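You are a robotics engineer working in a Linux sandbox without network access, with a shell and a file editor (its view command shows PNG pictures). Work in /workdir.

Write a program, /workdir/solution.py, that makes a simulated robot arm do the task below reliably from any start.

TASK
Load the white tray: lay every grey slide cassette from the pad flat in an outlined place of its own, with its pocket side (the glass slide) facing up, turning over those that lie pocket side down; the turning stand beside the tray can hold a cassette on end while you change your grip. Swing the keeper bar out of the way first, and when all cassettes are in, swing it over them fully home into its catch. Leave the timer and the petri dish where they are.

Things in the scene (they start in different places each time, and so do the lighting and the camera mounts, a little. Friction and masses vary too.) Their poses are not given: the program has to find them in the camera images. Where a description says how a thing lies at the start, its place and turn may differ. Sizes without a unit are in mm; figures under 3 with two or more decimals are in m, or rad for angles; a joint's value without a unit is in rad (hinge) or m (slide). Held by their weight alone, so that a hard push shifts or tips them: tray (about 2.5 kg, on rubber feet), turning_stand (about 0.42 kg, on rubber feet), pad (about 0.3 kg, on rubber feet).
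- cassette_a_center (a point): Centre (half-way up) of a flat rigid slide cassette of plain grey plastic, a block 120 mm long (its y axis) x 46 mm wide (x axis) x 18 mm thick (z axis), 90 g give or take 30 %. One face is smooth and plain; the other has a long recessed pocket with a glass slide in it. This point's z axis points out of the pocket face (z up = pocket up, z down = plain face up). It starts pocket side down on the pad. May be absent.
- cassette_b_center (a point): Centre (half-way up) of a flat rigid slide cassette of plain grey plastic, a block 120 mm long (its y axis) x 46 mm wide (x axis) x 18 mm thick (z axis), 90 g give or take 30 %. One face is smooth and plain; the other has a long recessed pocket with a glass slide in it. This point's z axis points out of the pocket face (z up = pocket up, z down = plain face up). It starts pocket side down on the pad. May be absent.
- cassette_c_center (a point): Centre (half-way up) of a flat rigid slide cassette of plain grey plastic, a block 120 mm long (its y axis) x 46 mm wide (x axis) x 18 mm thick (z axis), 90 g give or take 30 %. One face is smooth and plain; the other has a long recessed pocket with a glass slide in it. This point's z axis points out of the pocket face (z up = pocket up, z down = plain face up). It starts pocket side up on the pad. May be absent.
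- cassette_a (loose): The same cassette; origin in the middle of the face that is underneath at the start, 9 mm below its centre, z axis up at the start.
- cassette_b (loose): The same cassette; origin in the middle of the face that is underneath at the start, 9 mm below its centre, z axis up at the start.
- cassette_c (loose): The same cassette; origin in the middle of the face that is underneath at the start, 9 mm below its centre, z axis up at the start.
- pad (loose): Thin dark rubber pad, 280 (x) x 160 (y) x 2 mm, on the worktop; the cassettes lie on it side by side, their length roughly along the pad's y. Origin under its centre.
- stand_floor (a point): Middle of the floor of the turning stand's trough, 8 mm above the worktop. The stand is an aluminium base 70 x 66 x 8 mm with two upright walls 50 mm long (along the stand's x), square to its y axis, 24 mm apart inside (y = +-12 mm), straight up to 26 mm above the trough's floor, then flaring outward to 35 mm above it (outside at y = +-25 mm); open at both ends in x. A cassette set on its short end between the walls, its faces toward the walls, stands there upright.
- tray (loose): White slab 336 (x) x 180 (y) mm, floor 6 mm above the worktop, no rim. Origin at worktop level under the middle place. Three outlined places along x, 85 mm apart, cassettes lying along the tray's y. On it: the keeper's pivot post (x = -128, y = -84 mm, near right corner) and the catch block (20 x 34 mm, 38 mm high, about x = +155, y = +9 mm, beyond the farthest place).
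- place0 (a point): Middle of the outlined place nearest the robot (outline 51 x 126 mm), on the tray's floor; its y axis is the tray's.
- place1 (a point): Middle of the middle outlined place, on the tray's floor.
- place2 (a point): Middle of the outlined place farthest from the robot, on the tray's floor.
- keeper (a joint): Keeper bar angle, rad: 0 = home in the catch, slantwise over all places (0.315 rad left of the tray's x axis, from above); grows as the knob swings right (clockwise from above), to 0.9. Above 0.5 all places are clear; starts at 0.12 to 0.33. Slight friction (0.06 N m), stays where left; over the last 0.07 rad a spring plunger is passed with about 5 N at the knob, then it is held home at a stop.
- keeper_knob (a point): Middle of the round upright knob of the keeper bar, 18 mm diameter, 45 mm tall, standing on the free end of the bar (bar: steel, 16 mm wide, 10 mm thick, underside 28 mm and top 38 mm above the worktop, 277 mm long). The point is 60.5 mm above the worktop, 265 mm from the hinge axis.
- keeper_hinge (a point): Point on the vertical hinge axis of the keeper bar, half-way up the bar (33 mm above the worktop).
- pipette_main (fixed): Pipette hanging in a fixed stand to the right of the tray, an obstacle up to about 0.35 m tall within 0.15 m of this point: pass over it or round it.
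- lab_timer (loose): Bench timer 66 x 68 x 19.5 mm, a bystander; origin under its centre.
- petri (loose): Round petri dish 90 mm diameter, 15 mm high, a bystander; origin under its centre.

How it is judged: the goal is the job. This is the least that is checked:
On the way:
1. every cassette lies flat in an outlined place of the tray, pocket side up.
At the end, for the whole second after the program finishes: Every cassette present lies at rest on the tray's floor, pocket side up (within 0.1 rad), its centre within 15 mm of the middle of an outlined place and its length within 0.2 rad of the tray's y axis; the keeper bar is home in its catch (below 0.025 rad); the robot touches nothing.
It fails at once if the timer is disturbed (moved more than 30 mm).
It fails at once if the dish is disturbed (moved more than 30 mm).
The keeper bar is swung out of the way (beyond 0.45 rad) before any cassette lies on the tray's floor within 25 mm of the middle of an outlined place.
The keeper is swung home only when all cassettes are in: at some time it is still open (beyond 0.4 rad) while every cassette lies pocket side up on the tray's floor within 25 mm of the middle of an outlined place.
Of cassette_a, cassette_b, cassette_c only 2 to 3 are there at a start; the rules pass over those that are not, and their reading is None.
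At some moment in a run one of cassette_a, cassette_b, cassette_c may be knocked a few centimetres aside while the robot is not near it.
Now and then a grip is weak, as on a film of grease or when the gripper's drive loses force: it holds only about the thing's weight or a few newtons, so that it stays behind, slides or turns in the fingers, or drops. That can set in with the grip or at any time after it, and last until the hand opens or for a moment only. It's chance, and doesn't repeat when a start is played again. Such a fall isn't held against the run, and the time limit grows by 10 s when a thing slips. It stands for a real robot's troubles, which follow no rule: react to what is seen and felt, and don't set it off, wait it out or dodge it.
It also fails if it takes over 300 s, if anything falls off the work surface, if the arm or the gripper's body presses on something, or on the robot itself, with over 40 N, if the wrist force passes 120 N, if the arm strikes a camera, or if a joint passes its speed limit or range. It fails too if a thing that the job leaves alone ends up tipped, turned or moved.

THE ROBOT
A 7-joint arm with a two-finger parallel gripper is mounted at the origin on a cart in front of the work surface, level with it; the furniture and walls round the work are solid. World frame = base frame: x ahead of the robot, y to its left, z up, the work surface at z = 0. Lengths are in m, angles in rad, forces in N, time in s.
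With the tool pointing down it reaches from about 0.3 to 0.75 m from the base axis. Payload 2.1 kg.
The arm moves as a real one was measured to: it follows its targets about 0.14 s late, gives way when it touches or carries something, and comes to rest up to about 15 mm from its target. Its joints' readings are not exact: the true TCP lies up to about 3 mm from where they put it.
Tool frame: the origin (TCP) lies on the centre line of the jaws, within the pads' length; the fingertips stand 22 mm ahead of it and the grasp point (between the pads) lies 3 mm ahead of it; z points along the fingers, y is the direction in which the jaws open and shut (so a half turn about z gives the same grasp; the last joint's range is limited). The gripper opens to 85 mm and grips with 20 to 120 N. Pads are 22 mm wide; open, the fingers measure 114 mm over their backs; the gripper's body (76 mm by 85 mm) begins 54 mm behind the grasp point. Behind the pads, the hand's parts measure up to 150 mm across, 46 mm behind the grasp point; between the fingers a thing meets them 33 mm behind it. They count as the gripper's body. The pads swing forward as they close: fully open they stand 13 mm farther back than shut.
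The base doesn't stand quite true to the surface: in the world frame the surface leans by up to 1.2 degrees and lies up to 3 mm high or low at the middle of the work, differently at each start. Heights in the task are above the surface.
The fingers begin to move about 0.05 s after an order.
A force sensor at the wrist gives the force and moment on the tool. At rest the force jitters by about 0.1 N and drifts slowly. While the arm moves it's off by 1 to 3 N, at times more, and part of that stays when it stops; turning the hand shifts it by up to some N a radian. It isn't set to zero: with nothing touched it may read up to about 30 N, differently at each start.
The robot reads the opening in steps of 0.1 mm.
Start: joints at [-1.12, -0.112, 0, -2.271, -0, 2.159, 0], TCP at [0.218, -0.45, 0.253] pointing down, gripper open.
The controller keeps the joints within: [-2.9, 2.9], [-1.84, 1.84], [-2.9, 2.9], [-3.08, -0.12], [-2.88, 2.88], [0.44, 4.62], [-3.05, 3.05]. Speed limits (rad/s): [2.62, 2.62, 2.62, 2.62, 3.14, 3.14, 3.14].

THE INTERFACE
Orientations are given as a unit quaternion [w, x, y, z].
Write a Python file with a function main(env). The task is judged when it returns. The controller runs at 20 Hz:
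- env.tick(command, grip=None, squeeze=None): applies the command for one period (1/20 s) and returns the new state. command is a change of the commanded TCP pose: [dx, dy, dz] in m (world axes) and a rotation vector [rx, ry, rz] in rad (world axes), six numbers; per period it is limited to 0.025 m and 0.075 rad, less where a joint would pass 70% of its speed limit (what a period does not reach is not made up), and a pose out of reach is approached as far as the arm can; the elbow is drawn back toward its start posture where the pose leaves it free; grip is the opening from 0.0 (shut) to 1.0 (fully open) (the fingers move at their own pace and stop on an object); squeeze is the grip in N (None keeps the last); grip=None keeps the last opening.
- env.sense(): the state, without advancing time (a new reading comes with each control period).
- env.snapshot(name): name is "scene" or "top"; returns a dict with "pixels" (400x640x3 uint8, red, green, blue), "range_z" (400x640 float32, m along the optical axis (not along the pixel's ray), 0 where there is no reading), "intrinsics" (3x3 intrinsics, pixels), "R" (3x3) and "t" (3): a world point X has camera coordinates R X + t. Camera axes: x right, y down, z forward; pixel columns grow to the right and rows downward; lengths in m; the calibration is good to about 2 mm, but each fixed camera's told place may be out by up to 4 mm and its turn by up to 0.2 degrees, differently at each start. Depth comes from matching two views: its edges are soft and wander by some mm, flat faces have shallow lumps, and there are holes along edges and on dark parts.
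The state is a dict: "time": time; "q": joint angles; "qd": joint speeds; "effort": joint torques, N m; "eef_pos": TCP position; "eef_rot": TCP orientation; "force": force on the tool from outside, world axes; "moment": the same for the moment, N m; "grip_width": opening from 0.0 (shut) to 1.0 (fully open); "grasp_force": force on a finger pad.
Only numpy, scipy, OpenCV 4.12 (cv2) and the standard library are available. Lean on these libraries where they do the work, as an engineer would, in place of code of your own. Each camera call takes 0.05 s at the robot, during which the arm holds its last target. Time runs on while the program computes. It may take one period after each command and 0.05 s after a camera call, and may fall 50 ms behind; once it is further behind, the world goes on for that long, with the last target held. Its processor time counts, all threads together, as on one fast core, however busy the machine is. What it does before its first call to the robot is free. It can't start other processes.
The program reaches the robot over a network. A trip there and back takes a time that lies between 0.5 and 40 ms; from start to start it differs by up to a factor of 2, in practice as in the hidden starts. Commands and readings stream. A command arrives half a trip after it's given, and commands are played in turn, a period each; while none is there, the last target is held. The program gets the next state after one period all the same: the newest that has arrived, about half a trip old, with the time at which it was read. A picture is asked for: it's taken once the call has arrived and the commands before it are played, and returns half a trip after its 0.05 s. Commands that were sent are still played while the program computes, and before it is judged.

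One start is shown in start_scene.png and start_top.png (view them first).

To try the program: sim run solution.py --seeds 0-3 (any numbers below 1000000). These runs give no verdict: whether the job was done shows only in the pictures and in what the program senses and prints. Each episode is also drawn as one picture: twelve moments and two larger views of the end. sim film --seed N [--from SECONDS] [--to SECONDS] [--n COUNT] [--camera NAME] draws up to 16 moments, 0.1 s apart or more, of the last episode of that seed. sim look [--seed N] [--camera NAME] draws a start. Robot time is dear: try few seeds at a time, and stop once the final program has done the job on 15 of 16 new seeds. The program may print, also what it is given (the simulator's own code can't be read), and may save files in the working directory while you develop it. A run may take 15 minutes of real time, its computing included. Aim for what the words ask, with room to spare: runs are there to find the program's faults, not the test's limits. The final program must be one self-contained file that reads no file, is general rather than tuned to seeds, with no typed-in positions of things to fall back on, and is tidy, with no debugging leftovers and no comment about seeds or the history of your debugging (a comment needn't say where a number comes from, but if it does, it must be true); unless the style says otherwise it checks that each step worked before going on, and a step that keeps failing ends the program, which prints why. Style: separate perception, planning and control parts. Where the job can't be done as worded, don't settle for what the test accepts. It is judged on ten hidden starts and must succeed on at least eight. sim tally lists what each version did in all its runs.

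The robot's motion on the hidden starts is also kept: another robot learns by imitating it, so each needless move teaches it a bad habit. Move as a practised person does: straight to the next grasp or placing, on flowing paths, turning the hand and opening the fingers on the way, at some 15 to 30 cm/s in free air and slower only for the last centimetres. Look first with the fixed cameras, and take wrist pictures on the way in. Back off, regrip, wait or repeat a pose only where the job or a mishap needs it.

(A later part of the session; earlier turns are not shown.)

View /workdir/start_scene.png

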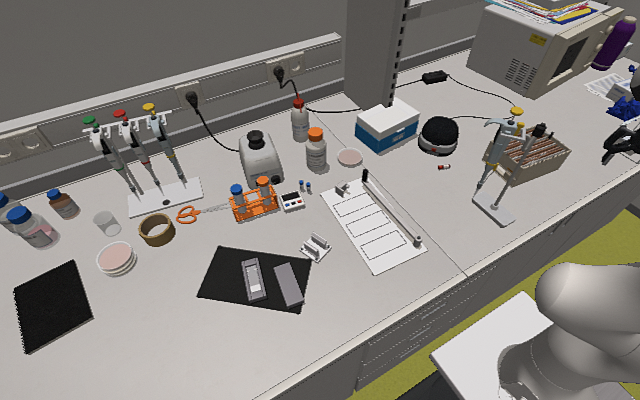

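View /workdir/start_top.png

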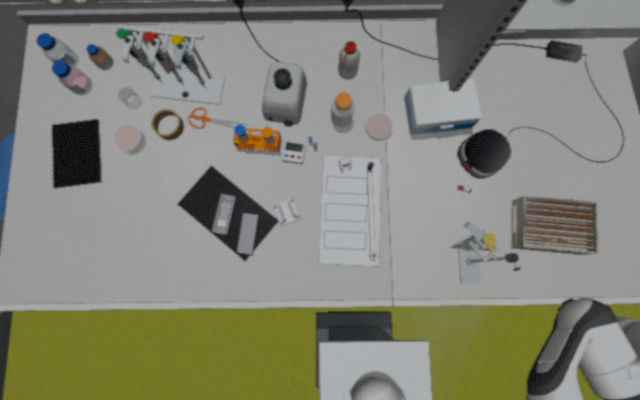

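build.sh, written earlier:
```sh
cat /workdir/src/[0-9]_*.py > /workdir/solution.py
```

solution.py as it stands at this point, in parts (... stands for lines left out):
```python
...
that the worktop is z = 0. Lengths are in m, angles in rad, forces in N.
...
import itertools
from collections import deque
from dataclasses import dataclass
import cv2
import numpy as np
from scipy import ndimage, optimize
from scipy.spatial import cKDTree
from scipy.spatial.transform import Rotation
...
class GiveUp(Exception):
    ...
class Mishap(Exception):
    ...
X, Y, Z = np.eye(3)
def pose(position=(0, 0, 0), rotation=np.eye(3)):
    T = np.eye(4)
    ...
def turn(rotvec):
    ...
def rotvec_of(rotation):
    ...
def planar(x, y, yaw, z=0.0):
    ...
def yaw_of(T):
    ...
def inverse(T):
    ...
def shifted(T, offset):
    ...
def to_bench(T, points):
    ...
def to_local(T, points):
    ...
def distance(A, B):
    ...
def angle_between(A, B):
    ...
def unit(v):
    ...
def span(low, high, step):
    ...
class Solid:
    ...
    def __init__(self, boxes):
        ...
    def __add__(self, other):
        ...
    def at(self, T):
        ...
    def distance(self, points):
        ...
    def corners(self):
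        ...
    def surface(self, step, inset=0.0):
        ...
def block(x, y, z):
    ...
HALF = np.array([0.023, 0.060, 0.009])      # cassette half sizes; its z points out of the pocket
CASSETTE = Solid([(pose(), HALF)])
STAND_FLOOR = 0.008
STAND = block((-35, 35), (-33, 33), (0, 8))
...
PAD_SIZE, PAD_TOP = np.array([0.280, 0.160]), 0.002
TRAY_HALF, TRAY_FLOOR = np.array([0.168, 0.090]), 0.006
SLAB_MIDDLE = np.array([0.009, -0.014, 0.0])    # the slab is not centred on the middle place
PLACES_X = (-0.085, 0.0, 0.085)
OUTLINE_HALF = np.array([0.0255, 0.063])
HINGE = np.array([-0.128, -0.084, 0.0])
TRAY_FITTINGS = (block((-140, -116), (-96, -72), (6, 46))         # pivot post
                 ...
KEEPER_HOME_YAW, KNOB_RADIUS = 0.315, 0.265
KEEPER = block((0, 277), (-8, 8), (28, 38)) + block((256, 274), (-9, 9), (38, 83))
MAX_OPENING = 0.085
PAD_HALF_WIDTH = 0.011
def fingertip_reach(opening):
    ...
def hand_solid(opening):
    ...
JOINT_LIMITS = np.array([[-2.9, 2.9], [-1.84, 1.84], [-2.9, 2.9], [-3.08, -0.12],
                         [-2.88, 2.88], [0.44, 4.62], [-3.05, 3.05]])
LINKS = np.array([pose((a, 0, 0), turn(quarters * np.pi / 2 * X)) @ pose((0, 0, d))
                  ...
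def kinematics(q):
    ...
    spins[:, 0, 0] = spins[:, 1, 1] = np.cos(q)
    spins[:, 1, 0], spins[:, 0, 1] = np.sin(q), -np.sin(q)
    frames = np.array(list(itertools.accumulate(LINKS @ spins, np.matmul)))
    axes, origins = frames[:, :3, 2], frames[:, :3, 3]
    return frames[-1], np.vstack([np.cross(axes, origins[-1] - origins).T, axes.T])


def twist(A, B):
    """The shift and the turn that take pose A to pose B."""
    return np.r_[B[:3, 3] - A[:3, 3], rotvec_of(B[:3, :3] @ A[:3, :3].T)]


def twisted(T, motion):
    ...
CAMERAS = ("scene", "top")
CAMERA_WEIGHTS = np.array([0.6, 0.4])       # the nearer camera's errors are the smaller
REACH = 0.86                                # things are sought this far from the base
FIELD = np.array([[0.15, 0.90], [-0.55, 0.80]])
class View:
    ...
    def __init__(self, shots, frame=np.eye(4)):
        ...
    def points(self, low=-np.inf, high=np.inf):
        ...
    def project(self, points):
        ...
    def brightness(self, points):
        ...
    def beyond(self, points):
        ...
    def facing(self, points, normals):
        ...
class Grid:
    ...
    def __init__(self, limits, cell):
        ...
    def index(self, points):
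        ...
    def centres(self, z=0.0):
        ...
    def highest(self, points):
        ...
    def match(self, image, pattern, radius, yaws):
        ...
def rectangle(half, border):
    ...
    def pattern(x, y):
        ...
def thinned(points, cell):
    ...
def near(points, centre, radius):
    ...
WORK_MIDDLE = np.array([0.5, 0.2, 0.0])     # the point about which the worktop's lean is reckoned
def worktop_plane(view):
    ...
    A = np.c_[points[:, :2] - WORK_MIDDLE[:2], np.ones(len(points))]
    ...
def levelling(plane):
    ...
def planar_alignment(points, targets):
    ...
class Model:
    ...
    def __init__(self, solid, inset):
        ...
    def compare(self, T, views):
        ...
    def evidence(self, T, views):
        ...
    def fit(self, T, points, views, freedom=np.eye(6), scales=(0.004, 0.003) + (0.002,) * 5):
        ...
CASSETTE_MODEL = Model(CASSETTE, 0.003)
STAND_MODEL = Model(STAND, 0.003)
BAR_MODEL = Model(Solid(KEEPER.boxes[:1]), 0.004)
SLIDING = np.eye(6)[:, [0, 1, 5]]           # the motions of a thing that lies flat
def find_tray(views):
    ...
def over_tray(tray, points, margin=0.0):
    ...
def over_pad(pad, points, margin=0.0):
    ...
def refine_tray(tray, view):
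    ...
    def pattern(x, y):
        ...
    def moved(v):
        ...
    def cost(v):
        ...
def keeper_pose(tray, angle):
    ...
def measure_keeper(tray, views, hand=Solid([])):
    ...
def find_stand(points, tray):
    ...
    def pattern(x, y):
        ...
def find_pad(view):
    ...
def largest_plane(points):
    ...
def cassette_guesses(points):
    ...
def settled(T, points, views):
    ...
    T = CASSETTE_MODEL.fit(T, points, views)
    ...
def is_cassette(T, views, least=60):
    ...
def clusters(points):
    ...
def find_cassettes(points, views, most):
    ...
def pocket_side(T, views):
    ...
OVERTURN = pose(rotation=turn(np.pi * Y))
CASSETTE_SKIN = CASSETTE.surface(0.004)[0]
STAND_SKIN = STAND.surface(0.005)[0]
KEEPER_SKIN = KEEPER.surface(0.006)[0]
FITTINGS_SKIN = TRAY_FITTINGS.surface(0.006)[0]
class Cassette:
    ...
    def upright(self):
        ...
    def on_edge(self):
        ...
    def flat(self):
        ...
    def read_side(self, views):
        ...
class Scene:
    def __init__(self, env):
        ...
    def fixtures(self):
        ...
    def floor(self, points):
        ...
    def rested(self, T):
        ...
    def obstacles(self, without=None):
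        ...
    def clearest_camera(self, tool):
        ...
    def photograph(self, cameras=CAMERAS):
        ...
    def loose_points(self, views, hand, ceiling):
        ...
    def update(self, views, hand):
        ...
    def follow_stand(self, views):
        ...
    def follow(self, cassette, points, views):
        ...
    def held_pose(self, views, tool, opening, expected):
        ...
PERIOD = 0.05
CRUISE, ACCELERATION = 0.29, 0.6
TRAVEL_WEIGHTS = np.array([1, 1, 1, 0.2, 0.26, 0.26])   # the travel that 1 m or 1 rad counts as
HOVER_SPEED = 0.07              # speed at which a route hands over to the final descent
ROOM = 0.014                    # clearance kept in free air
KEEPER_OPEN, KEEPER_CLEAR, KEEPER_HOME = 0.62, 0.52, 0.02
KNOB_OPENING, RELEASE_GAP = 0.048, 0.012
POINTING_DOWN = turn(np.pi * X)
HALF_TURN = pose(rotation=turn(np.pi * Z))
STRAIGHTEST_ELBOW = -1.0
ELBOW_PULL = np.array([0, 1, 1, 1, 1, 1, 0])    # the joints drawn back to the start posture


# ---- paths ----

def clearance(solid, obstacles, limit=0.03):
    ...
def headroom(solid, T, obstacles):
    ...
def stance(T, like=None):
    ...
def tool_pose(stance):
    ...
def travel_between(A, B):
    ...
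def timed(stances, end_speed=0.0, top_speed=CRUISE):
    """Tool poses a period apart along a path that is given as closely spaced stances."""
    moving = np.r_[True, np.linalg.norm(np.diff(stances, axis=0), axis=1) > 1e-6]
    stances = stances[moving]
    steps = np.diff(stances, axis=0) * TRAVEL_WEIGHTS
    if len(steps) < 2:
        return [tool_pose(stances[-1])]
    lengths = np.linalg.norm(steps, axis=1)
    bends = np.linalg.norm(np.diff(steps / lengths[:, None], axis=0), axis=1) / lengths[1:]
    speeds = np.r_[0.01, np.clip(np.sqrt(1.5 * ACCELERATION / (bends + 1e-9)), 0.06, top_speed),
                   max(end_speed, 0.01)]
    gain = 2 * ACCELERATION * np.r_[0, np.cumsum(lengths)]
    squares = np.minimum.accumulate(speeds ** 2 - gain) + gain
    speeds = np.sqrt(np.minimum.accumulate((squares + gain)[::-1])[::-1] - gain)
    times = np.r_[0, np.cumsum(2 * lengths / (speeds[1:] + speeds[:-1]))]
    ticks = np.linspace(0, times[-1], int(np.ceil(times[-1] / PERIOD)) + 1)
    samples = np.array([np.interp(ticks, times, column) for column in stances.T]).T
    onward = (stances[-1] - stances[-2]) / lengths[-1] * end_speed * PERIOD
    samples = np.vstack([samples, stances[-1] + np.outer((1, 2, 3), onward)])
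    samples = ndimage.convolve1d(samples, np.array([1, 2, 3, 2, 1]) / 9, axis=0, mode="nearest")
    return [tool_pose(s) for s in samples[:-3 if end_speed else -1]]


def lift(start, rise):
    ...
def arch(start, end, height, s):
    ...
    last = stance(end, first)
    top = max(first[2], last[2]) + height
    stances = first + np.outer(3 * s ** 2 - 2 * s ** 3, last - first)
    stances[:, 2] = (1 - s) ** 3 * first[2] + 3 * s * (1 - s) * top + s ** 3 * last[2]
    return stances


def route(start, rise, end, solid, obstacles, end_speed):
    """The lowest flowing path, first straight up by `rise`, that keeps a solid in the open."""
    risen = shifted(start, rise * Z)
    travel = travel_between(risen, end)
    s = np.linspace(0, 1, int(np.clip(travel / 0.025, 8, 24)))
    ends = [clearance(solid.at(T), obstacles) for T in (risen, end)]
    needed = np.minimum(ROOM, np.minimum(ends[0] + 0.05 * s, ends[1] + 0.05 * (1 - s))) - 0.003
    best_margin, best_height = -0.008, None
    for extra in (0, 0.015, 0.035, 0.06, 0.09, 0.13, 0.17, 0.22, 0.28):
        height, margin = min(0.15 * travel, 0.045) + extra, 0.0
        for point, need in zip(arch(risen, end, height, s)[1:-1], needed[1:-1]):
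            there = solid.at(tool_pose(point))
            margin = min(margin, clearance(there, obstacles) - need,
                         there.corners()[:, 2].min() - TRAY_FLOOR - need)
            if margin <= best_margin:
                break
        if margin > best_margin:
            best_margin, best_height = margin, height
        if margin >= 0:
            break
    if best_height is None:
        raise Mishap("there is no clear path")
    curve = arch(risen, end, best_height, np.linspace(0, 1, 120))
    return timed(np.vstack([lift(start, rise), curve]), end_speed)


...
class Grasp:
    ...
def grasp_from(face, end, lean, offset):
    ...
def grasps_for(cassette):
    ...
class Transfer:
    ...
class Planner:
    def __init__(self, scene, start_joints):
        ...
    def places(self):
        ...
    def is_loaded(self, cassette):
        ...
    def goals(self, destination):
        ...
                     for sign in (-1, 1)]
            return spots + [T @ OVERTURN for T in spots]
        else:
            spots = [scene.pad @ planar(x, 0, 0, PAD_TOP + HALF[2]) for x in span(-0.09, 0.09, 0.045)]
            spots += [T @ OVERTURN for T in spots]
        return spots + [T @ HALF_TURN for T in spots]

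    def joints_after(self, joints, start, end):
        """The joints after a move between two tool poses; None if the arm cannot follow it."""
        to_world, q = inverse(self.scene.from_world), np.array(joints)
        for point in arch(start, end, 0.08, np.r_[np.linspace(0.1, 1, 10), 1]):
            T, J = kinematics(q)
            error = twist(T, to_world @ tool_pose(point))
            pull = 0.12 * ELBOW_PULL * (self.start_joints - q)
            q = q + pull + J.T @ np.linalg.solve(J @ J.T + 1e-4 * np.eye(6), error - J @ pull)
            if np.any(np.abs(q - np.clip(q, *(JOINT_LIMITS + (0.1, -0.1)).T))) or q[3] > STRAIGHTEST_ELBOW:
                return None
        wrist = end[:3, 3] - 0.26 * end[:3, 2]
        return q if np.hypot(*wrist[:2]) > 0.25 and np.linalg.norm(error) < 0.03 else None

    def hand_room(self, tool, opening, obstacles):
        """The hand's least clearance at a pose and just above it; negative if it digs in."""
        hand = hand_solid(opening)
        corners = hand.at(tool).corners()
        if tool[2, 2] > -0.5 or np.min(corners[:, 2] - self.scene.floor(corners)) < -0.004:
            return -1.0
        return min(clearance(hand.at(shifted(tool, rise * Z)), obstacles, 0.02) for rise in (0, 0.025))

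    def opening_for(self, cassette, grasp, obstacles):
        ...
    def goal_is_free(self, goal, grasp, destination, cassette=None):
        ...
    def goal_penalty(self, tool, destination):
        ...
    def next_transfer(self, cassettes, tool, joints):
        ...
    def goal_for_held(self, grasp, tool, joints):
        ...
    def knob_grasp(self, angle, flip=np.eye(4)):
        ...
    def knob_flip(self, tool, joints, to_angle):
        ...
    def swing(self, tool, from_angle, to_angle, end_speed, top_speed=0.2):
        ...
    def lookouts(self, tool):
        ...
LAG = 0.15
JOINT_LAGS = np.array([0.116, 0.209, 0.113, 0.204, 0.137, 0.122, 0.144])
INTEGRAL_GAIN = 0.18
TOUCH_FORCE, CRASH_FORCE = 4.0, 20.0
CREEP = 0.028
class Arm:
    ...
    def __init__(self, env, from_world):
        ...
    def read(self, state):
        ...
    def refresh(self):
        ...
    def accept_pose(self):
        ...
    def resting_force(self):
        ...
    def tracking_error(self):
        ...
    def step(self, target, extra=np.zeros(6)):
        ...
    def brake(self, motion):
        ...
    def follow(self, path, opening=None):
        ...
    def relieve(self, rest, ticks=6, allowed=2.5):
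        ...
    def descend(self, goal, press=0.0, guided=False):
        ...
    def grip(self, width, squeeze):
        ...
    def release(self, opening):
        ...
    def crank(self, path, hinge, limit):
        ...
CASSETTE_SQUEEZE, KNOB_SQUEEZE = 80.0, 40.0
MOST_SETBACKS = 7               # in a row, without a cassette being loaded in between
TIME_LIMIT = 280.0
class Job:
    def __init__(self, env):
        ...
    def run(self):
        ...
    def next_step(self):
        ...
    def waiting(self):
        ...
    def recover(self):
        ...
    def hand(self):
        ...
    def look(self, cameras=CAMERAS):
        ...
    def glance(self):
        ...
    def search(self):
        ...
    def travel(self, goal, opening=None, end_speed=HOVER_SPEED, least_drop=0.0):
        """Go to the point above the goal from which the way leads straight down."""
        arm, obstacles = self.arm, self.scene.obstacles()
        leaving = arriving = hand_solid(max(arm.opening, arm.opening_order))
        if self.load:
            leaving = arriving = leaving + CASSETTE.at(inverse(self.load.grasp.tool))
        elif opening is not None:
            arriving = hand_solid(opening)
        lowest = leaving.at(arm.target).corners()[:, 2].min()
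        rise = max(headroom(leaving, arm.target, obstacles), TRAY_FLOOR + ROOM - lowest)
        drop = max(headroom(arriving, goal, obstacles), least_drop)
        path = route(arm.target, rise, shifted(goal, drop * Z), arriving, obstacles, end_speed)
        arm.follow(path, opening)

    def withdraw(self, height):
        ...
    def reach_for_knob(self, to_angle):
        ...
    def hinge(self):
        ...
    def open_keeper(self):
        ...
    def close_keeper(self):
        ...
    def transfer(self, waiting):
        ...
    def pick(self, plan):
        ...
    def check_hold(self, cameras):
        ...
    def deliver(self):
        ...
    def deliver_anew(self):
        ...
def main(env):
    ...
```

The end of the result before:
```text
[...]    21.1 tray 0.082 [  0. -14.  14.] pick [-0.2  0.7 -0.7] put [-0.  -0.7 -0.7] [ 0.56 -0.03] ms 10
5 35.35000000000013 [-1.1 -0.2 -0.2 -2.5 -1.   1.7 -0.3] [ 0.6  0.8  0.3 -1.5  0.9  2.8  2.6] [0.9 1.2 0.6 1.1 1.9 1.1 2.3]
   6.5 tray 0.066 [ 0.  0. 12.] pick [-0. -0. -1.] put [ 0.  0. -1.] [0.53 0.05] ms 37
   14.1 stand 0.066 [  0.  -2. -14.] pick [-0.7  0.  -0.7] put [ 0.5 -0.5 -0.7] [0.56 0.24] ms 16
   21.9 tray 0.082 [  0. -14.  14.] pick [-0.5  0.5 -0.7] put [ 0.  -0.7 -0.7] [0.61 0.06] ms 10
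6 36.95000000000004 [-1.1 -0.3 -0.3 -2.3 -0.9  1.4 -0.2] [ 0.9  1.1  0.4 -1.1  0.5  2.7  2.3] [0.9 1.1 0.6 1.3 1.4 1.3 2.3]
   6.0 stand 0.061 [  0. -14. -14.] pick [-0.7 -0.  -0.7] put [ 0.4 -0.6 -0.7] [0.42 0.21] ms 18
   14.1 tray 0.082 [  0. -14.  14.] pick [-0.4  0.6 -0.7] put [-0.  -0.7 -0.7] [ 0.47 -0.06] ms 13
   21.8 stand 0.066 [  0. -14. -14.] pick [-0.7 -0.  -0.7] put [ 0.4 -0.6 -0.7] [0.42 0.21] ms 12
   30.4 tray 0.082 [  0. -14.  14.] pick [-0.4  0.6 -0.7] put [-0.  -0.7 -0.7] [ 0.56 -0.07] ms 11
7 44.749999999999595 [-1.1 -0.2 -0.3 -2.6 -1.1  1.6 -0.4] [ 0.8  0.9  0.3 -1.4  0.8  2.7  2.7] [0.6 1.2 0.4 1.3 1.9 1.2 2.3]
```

```bash
cd /workdir; python3 - <<'E'
p='src/3_planning.py'; s=open(p).read()
a=s.index("    def joints_after"); b=s.index("    def hand_room")
s=s[:a]+'''    def joint_path(self, joints, stances):
        """The joints along a path, as the robot's controller will choose them."""
        to_world, path = inverse(self.scene.from_world), [np.array(joints)]
        for point in stances:
            q, wanted = path[-1], to_world @ tool_pose(point)
            for pull in (1.3 / len(stances) * ELBOW_PULL * (self.start_joints - q), np.zeros(7)):
                T, J = kinematics(q)
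                q = q + pull + joint_step(J, twist(T, wanted) - J @ pull)
            path.append(q)
        return np.array(path[1:])

    def joints_after(self, joints, start, end):
        """The joints after a move between two tool poses; None if it strains the arm."""
        path = self.joint_path(joints, arch(start, end, 0.06, np.linspace(0.125, 1, 8)))
        in_range = np.all((path > JOINT_LIMITS[:, 0] + 0.12) & (path < JOINT_LIMITS[:, 1] - 0.12))
        wrist = end[:3, 3] - 0.26 * end[:3, 2]
        if in_range and path[:, 3].max() < STRAIGHTEST_ELBOW and np.hypot(*wrist[:2]) > 0.25:
            return path[-1]
        return None

    def paced(self, stances, joints, end_speed):
        """Time a path so that no joint is hurried."""
        marks = np.unique(np.linspace(0, len(stances) - 1, 20).astype(int))
        travel = np.linalg.norm(np.diff(stances[marks], axis=0) * TRAVEL_WEIGHTS, axis=1)
        turning = np.abs(np.diff(self.joint_path(joints, stances[marks]), axis=0))
        speeds = (travel + 1e-6) / (np.max(turning / JOINT_SPEEDS, axis=1) + 1e-6)
        speeds = np.interp(np.arange(len(stances)), (marks[1:] + marks[:-1]) / 2, speeds)
        return timed(stances, end_speed, np.clip(speeds, 0.08, CRUISE))

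'''+s[b:]
s=s.replace("def route(start, rise, end, solid, obstacles, end_speed):","def route(start, rise, end, solid, obstacles):").replace("return timed(np.vstack([lift(start, rise), curve]), end_speed)","return np.vstack([lift(start, rise), curve])")
s=s.replace("    stances = stances[moving]\n","    stances, top_speed = stances[moving], np.broadcast_to(top_speed, moving.shape)[moving][1:-1]\n")
s=s.replace("STRAIGHTEST_ELBOW =","JOINT_SPEEDS = 0.56 * np.array([2.62, 2.62, 2.62, 2.62, 3.14, 3.14, 3.14])\nSTRAIGHTEST_ELBOW =")
open(p,'w').write(s)
p='src/1_geometry.py'; s=open(p).read()
s=s.replace("def twist(A, B):",'''def joint_step(J, motion):
    """The least joint motion that gives a motion of the tool."""
    return J.T @ np.linalg.solve(J @ J.T + 1e-4 * np.eye(6), motion)


def twist(A, B):''')
open(p,'w').write(s)
p='src/5_job.py'; s=open(p).read()
s=s.replace("""arriving, obstacles, end_speed)
        arm.follow(path, opening)""","""arriving, obstacles)
        arm.follow(self.planner.paced(path, arm.joints, end_speed), opening)""")
open(p,'w').write(s)
E
sh dev/build.sh; export OMP_NUM_THREADS=1 OPENBLAS_NUM_THREADS=1; sed -i 's/^        wrist = end\[:3, 3\] - 0.26 \* end\[:3, 2\]/&; print("      ",stance(start)[3:].round(1),stance(end,stance(start))[3:].round(1),path[-1].round(1),in_range)/' solution.py;  python3 dev/fake2.py 0; sh dev/build.sh
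```

```text
       [-1.1 -0.  -0. ] [0.1 0.  0. ] [-0.3  0.6  0.3 -1.8 -0.3  2.4  0. ] True
       [0.1 0.  0. ] [-0.3  0.   0. ] [-0.2  0.6  0.1 -1.8 -0.   2.4  0.1] True
       [-0.3  0.   0. ] [0.1 0.  0. ] [ 0.6  0.4  0.2 -2.3 -0.2  2.7  0.9] True
       [0.1 0.  0. ] [1.6 0.  0. ] [-0.   0.2  0.1 -2.6 -0.   2.8 -1.4] True
   6.5 tray 0.066 [ 0.  0. 12.] pick [-0.  0. -1.] put [ 0.  0. -1.] [0.44 0.05] ms 35
       [1.6 0.  0. ] [ 3.1 -0.  -0.8] [ 0.6  1.5  0.4 -0.3  0.1  1.2 -2.4] True
       [1.6 0.  0. ] [-0.   0.   0.8] [ 0.6  1.3  0.2 -0.7  0.3  1.4  0.7] True
       [1.6 0.  0. ] [ 3.1 -0.   0.8] [ 1.1  0.7 -0.1 -1.9 -1.3  2.5 -0.9] True
       [ 3.1 -0.   0.8] [ 5.1 -0.  -0.8] [ 0.7  0.6  0.1 -1.8 -0.8  1.9 -3.8] False
       [1.6 0.  0. ] [-0.   0.  -0.8] [ 1.1  1.1  0.2 -1.2  1.9  4.1 -1.1] True
       [-0.   0.  -0.8] [2.  0.  0.8] [ 0.5  1.5  1.  -0.7  1.5  4.9 -4. ] False
       [1.6 0.  0. ] [ 3.1 -0.  -0.8] [ 0.6  1.4  0.4 -0.5  0.1  1.3 -2.4] True
       [1.6 0.  0. ] [-0.   0.   0.8] [0.7 2.  0.3 0.7 0.2 0.8 0.9] False
       [1.6 0.  0. ] [ 3.1 -0.  -0.8] [ 0.6  1.4  0.4 -0.5  0.1  1.3 -2.4] False
       [1.6 0.  0. ] [-0.   0.   0.8] [ 0.6  1.2  0.2 -0.8  0.3  1.4  0.7] True
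       [1.6 0.  0. ] [ 3.1 -0.   0.8] [ 1.1  0.7 -0.1 -1.8 -1.3  2.6 -0.9] True
       [ 3.1 -0.   0.8] [ 5.1 -0.  -0.8] [ 0.7  0.6  0.1 -1.8 -0.8  1.9 -3.8] False
       [1.6 0.  0. ] [-0.   0.  -0.8] [ 1.1  1.1  0.2 -1.2  1.9  4.1 -1.1] True
       [-0.   0.  -0.8] [2.  0.  0.8] [ 0.5  1.5  0.9 -0.7  1.5  4.9 -4. ] False
       [1.6 0.  0. ] [ 3.1 -0.   0.8] [ 1.2  0.7 -0.1 -1.9 -1.4  2.5 -0.9] True
       [ 3.1 -0.   0.8] [ 5.1 -0.  -0.8] [ 0.7  0.6  0.1 -1.8 -0.8  1.9 -3.9] False
       [1.6 0.  0. ] [-0.   0.  -0.8] [ 1.1  1.1  0.2 -1.3  1.8  4.1 -1. ] True
       [-0.   0.  -0.8] [2.  0.  0.8] [ 0.5  1.4  0.8 -0.8  1.7  4.9 -3.9] False
       [1.6 0.  0. ] [ 3.1 -0.  -0.8] [ 0.2  0.5  0.4 -2.2  0.1  2.1 -2.5] False
       [1.6 0.  0. ] [-0.   0.   0.8] [ 0.2  0.3  0.4 -2.6  0.1  2.2  0.6] False
       [1.6 0.  0. ] [ 3.1 -0.   0.8] [ 1.2  0.7 -0.1 -1.9 -1.4  2.5 -0.9] True
       [ 3.1 -0.   0.8] [ 5.1 -0.  -0.8] [ 0.7  0.6  0.1 -1.8 -0.8  1.9 -3.9] False
       [1.6 0.  0. ] [-0.   0.  -0.8] [ 1.1  1.1  0.3 -1.3  1.8  4.1 -1. ] True
       [-0.   0.  -0.8] [2.  0.  0.8] [ 0.7  1.6  0.8 -0.2  1.7  4.9 -4.2] False
       [1.6 0.  0. ] [ 3.1 -0.  -0.8] [ 0.7  1.8  0.4  0.3  0.1  0.9 -2.4] False
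       [1.6 0.  0. ] [-0.   0.   0.8] [1.4 1.8 0.5 0.6 0.8 0.8 2. ] False
       [1.6 0.  0. ] [ 3.1 -0.   0.8] [ 1.2  0.6 -0.1 -1.9 -1.4  2.5 -0.8] True
       [ 3.1 -0.   0.8] [ 5.1 -0.  -0.8] [ 0.7  0.5  0.1 -1.8 -0.8  1.8 -3.9] False
       [1.6 0.  0. ] [-0.   0.  -0.8] [ 1.1  1.1  0.3 -1.3  1.7  4.2 -0.9] True
       [-0.   0.  -0.8] [2.  0.  0.8] [ 0.6  1.5  0.8 -0.5  1.7  4.9 -4.1] False
       [1.6 0.  0. ] [ 3.1 -0.   0.8] [ 1.1  0.7 -0.1 -1.9 -1.3  2.5 -0.9] True
       [ 3.1 -0.   0.8] [ 2.  -0.  -0.8] [ 0.   0.5  0.2 -2.   0.8  2.1 -2.3] True
   14.2 stand 0.066 [  0.  14. -14.] pick [ 0.7 -0.  -0.7] put [-0.3  0.6 -0.7] [0.51 0.3 ] ms 102
       [ 2.  -0.  -0.8] [2.  0.  0.8] [ 1.   0.6 -0.2 -1.8 -0.7  2.  -0.8] True
       [2.  0.  0.8] [ 4.7  0.  -0.8] [ 0.4  0.6 -0.1 -2.  -0.8  2.1 -3.7] False
       [ 2.  -0.  -0.8] [2.  0.  0.8] [ 1.   0.6 -0.2 -1.8 -0.7  2.  -0.8] True
       [2.  0.  0.8] [ 4.7  0.  -0.8] [ 0.4  0.8 -0.1 -1.7 -0.8  2.  -3.9] False
       [ 2.  -0.  -0.8] [2.  0.  0.8] [ 0.9  0.6 -0.2 -1.8 -0.7  2.  -0.8] True
       [2.  0.  0.8] [ 4.7  0.  -0.8] [ 0.5  0.6 -0.1 -2.  -0.8  2.1 -3.8] False
       [ 2.  -0.  -0.8] [2.  0.  0.8] [ 0.9  0.6 -0.2 -1.8 -0.7  2.  -0.8] True
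       [2.  0.  0.8] [ 4.7  0.  -0.8] [ 0.4  0.8 -0.1 -1.7 -0.7  2.  -3.9] False
       [ 2.  -0.  -0.8] [-1.2 -0.  -0.8] [ 0.9  0.6 -0.2 -1.8  5.6  2.  -3.9] False
       [ 2.  -0.  -0.8] [-1.2 -0.  -0.8] [ 0.9  0.6 -0.2 -1.8  5.6  2.  -3.9] False
       [ 2.  -0.  -0.8] [2.  0.  0.8] [ 0.9  0.6 -0.1 -1.8 -0.7  1.9 -0.8] True
       [2.  0.  0.8] [ 4.7  0.  -0.8] [ 0.5  0.6 -0.1 -2.  -0.7  2.1 -3.8] False
       [ 2.  -0.  -0.8] [2.  0.  0.8] [ 0.9  0.6 -0.1 -1.8 -0.7  1.9 -0.8] True
       [2.  0.  0.8] [ 4.7  0.  -0.8] [ 0.4  0.8 -0.1 -1.6 -0.7  2.  -3.9] False
       [ 2.  -0.  -0.8] [-1.2 -0.  -0.8] [ 0.9  0.6 -0.1 -1.8  5.6  2.  -3.9] False
       [ 2.  -0.  -0.8] [-1.2 -0.  -0.8] [ 0.9  0.6 -0.1 -1.8  5.6  2.  -3.9] False
       [ 2.  -0.  -0.8] [-1.2 -0.  -0.8] [ 0.8  1.6 -0.6 -0.1  3.1  4.9 -1.2] False
       [ 2.  -0.  -0.8] [-1.2 -0.  -0.8] [ 0.8  1.6 -0.6 -0.1  3.1  4.9 -1.2] False
       [ 2.  -0.  -0.8] [2.  0.  0.8] [ 1.   0.6 -0.2 -1.8 -0.7  2.  -0.8] True
       [2.  0.  0.8] [ 1.6  0.  -0.8] [-0.3  0.7  0.1 -1.8  0.9  2.1 -2.4] True
   22.8 tray 0.082 [ 0. 14. 14.] pick [ 0.3 -0.6 -0.7] put [ 0.   0.7 -0.7] [0.61 0.05] ms 72
       [ 1.6  0.  -0.8] [2.8 0.  0. ] [-0.3  0.6  0.1 -1.8 -0.   2.4 -3. ] False
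       [ 1.6  0.  -0.8] [-0.3  0.   0. ] [ 0.1  0.6 -0.3 -1.8  0.3  2.3 -0. ] True
       [-0.3  0.   0. ] [0.3 0.  0. ] [ 0.1  0.6 -0.  -1.8  0.   2.4 -0.3] True
0 38.19999999999997 [-1.1 -0.3 -0.2 -2.6 -1.3  1.6 -2.4] [ 1.2  0.7  0.4 -1.7  0.9  2.8  0.8] [0.7 0.9 0.4 0.7 1.4 0.8 1.7]
```

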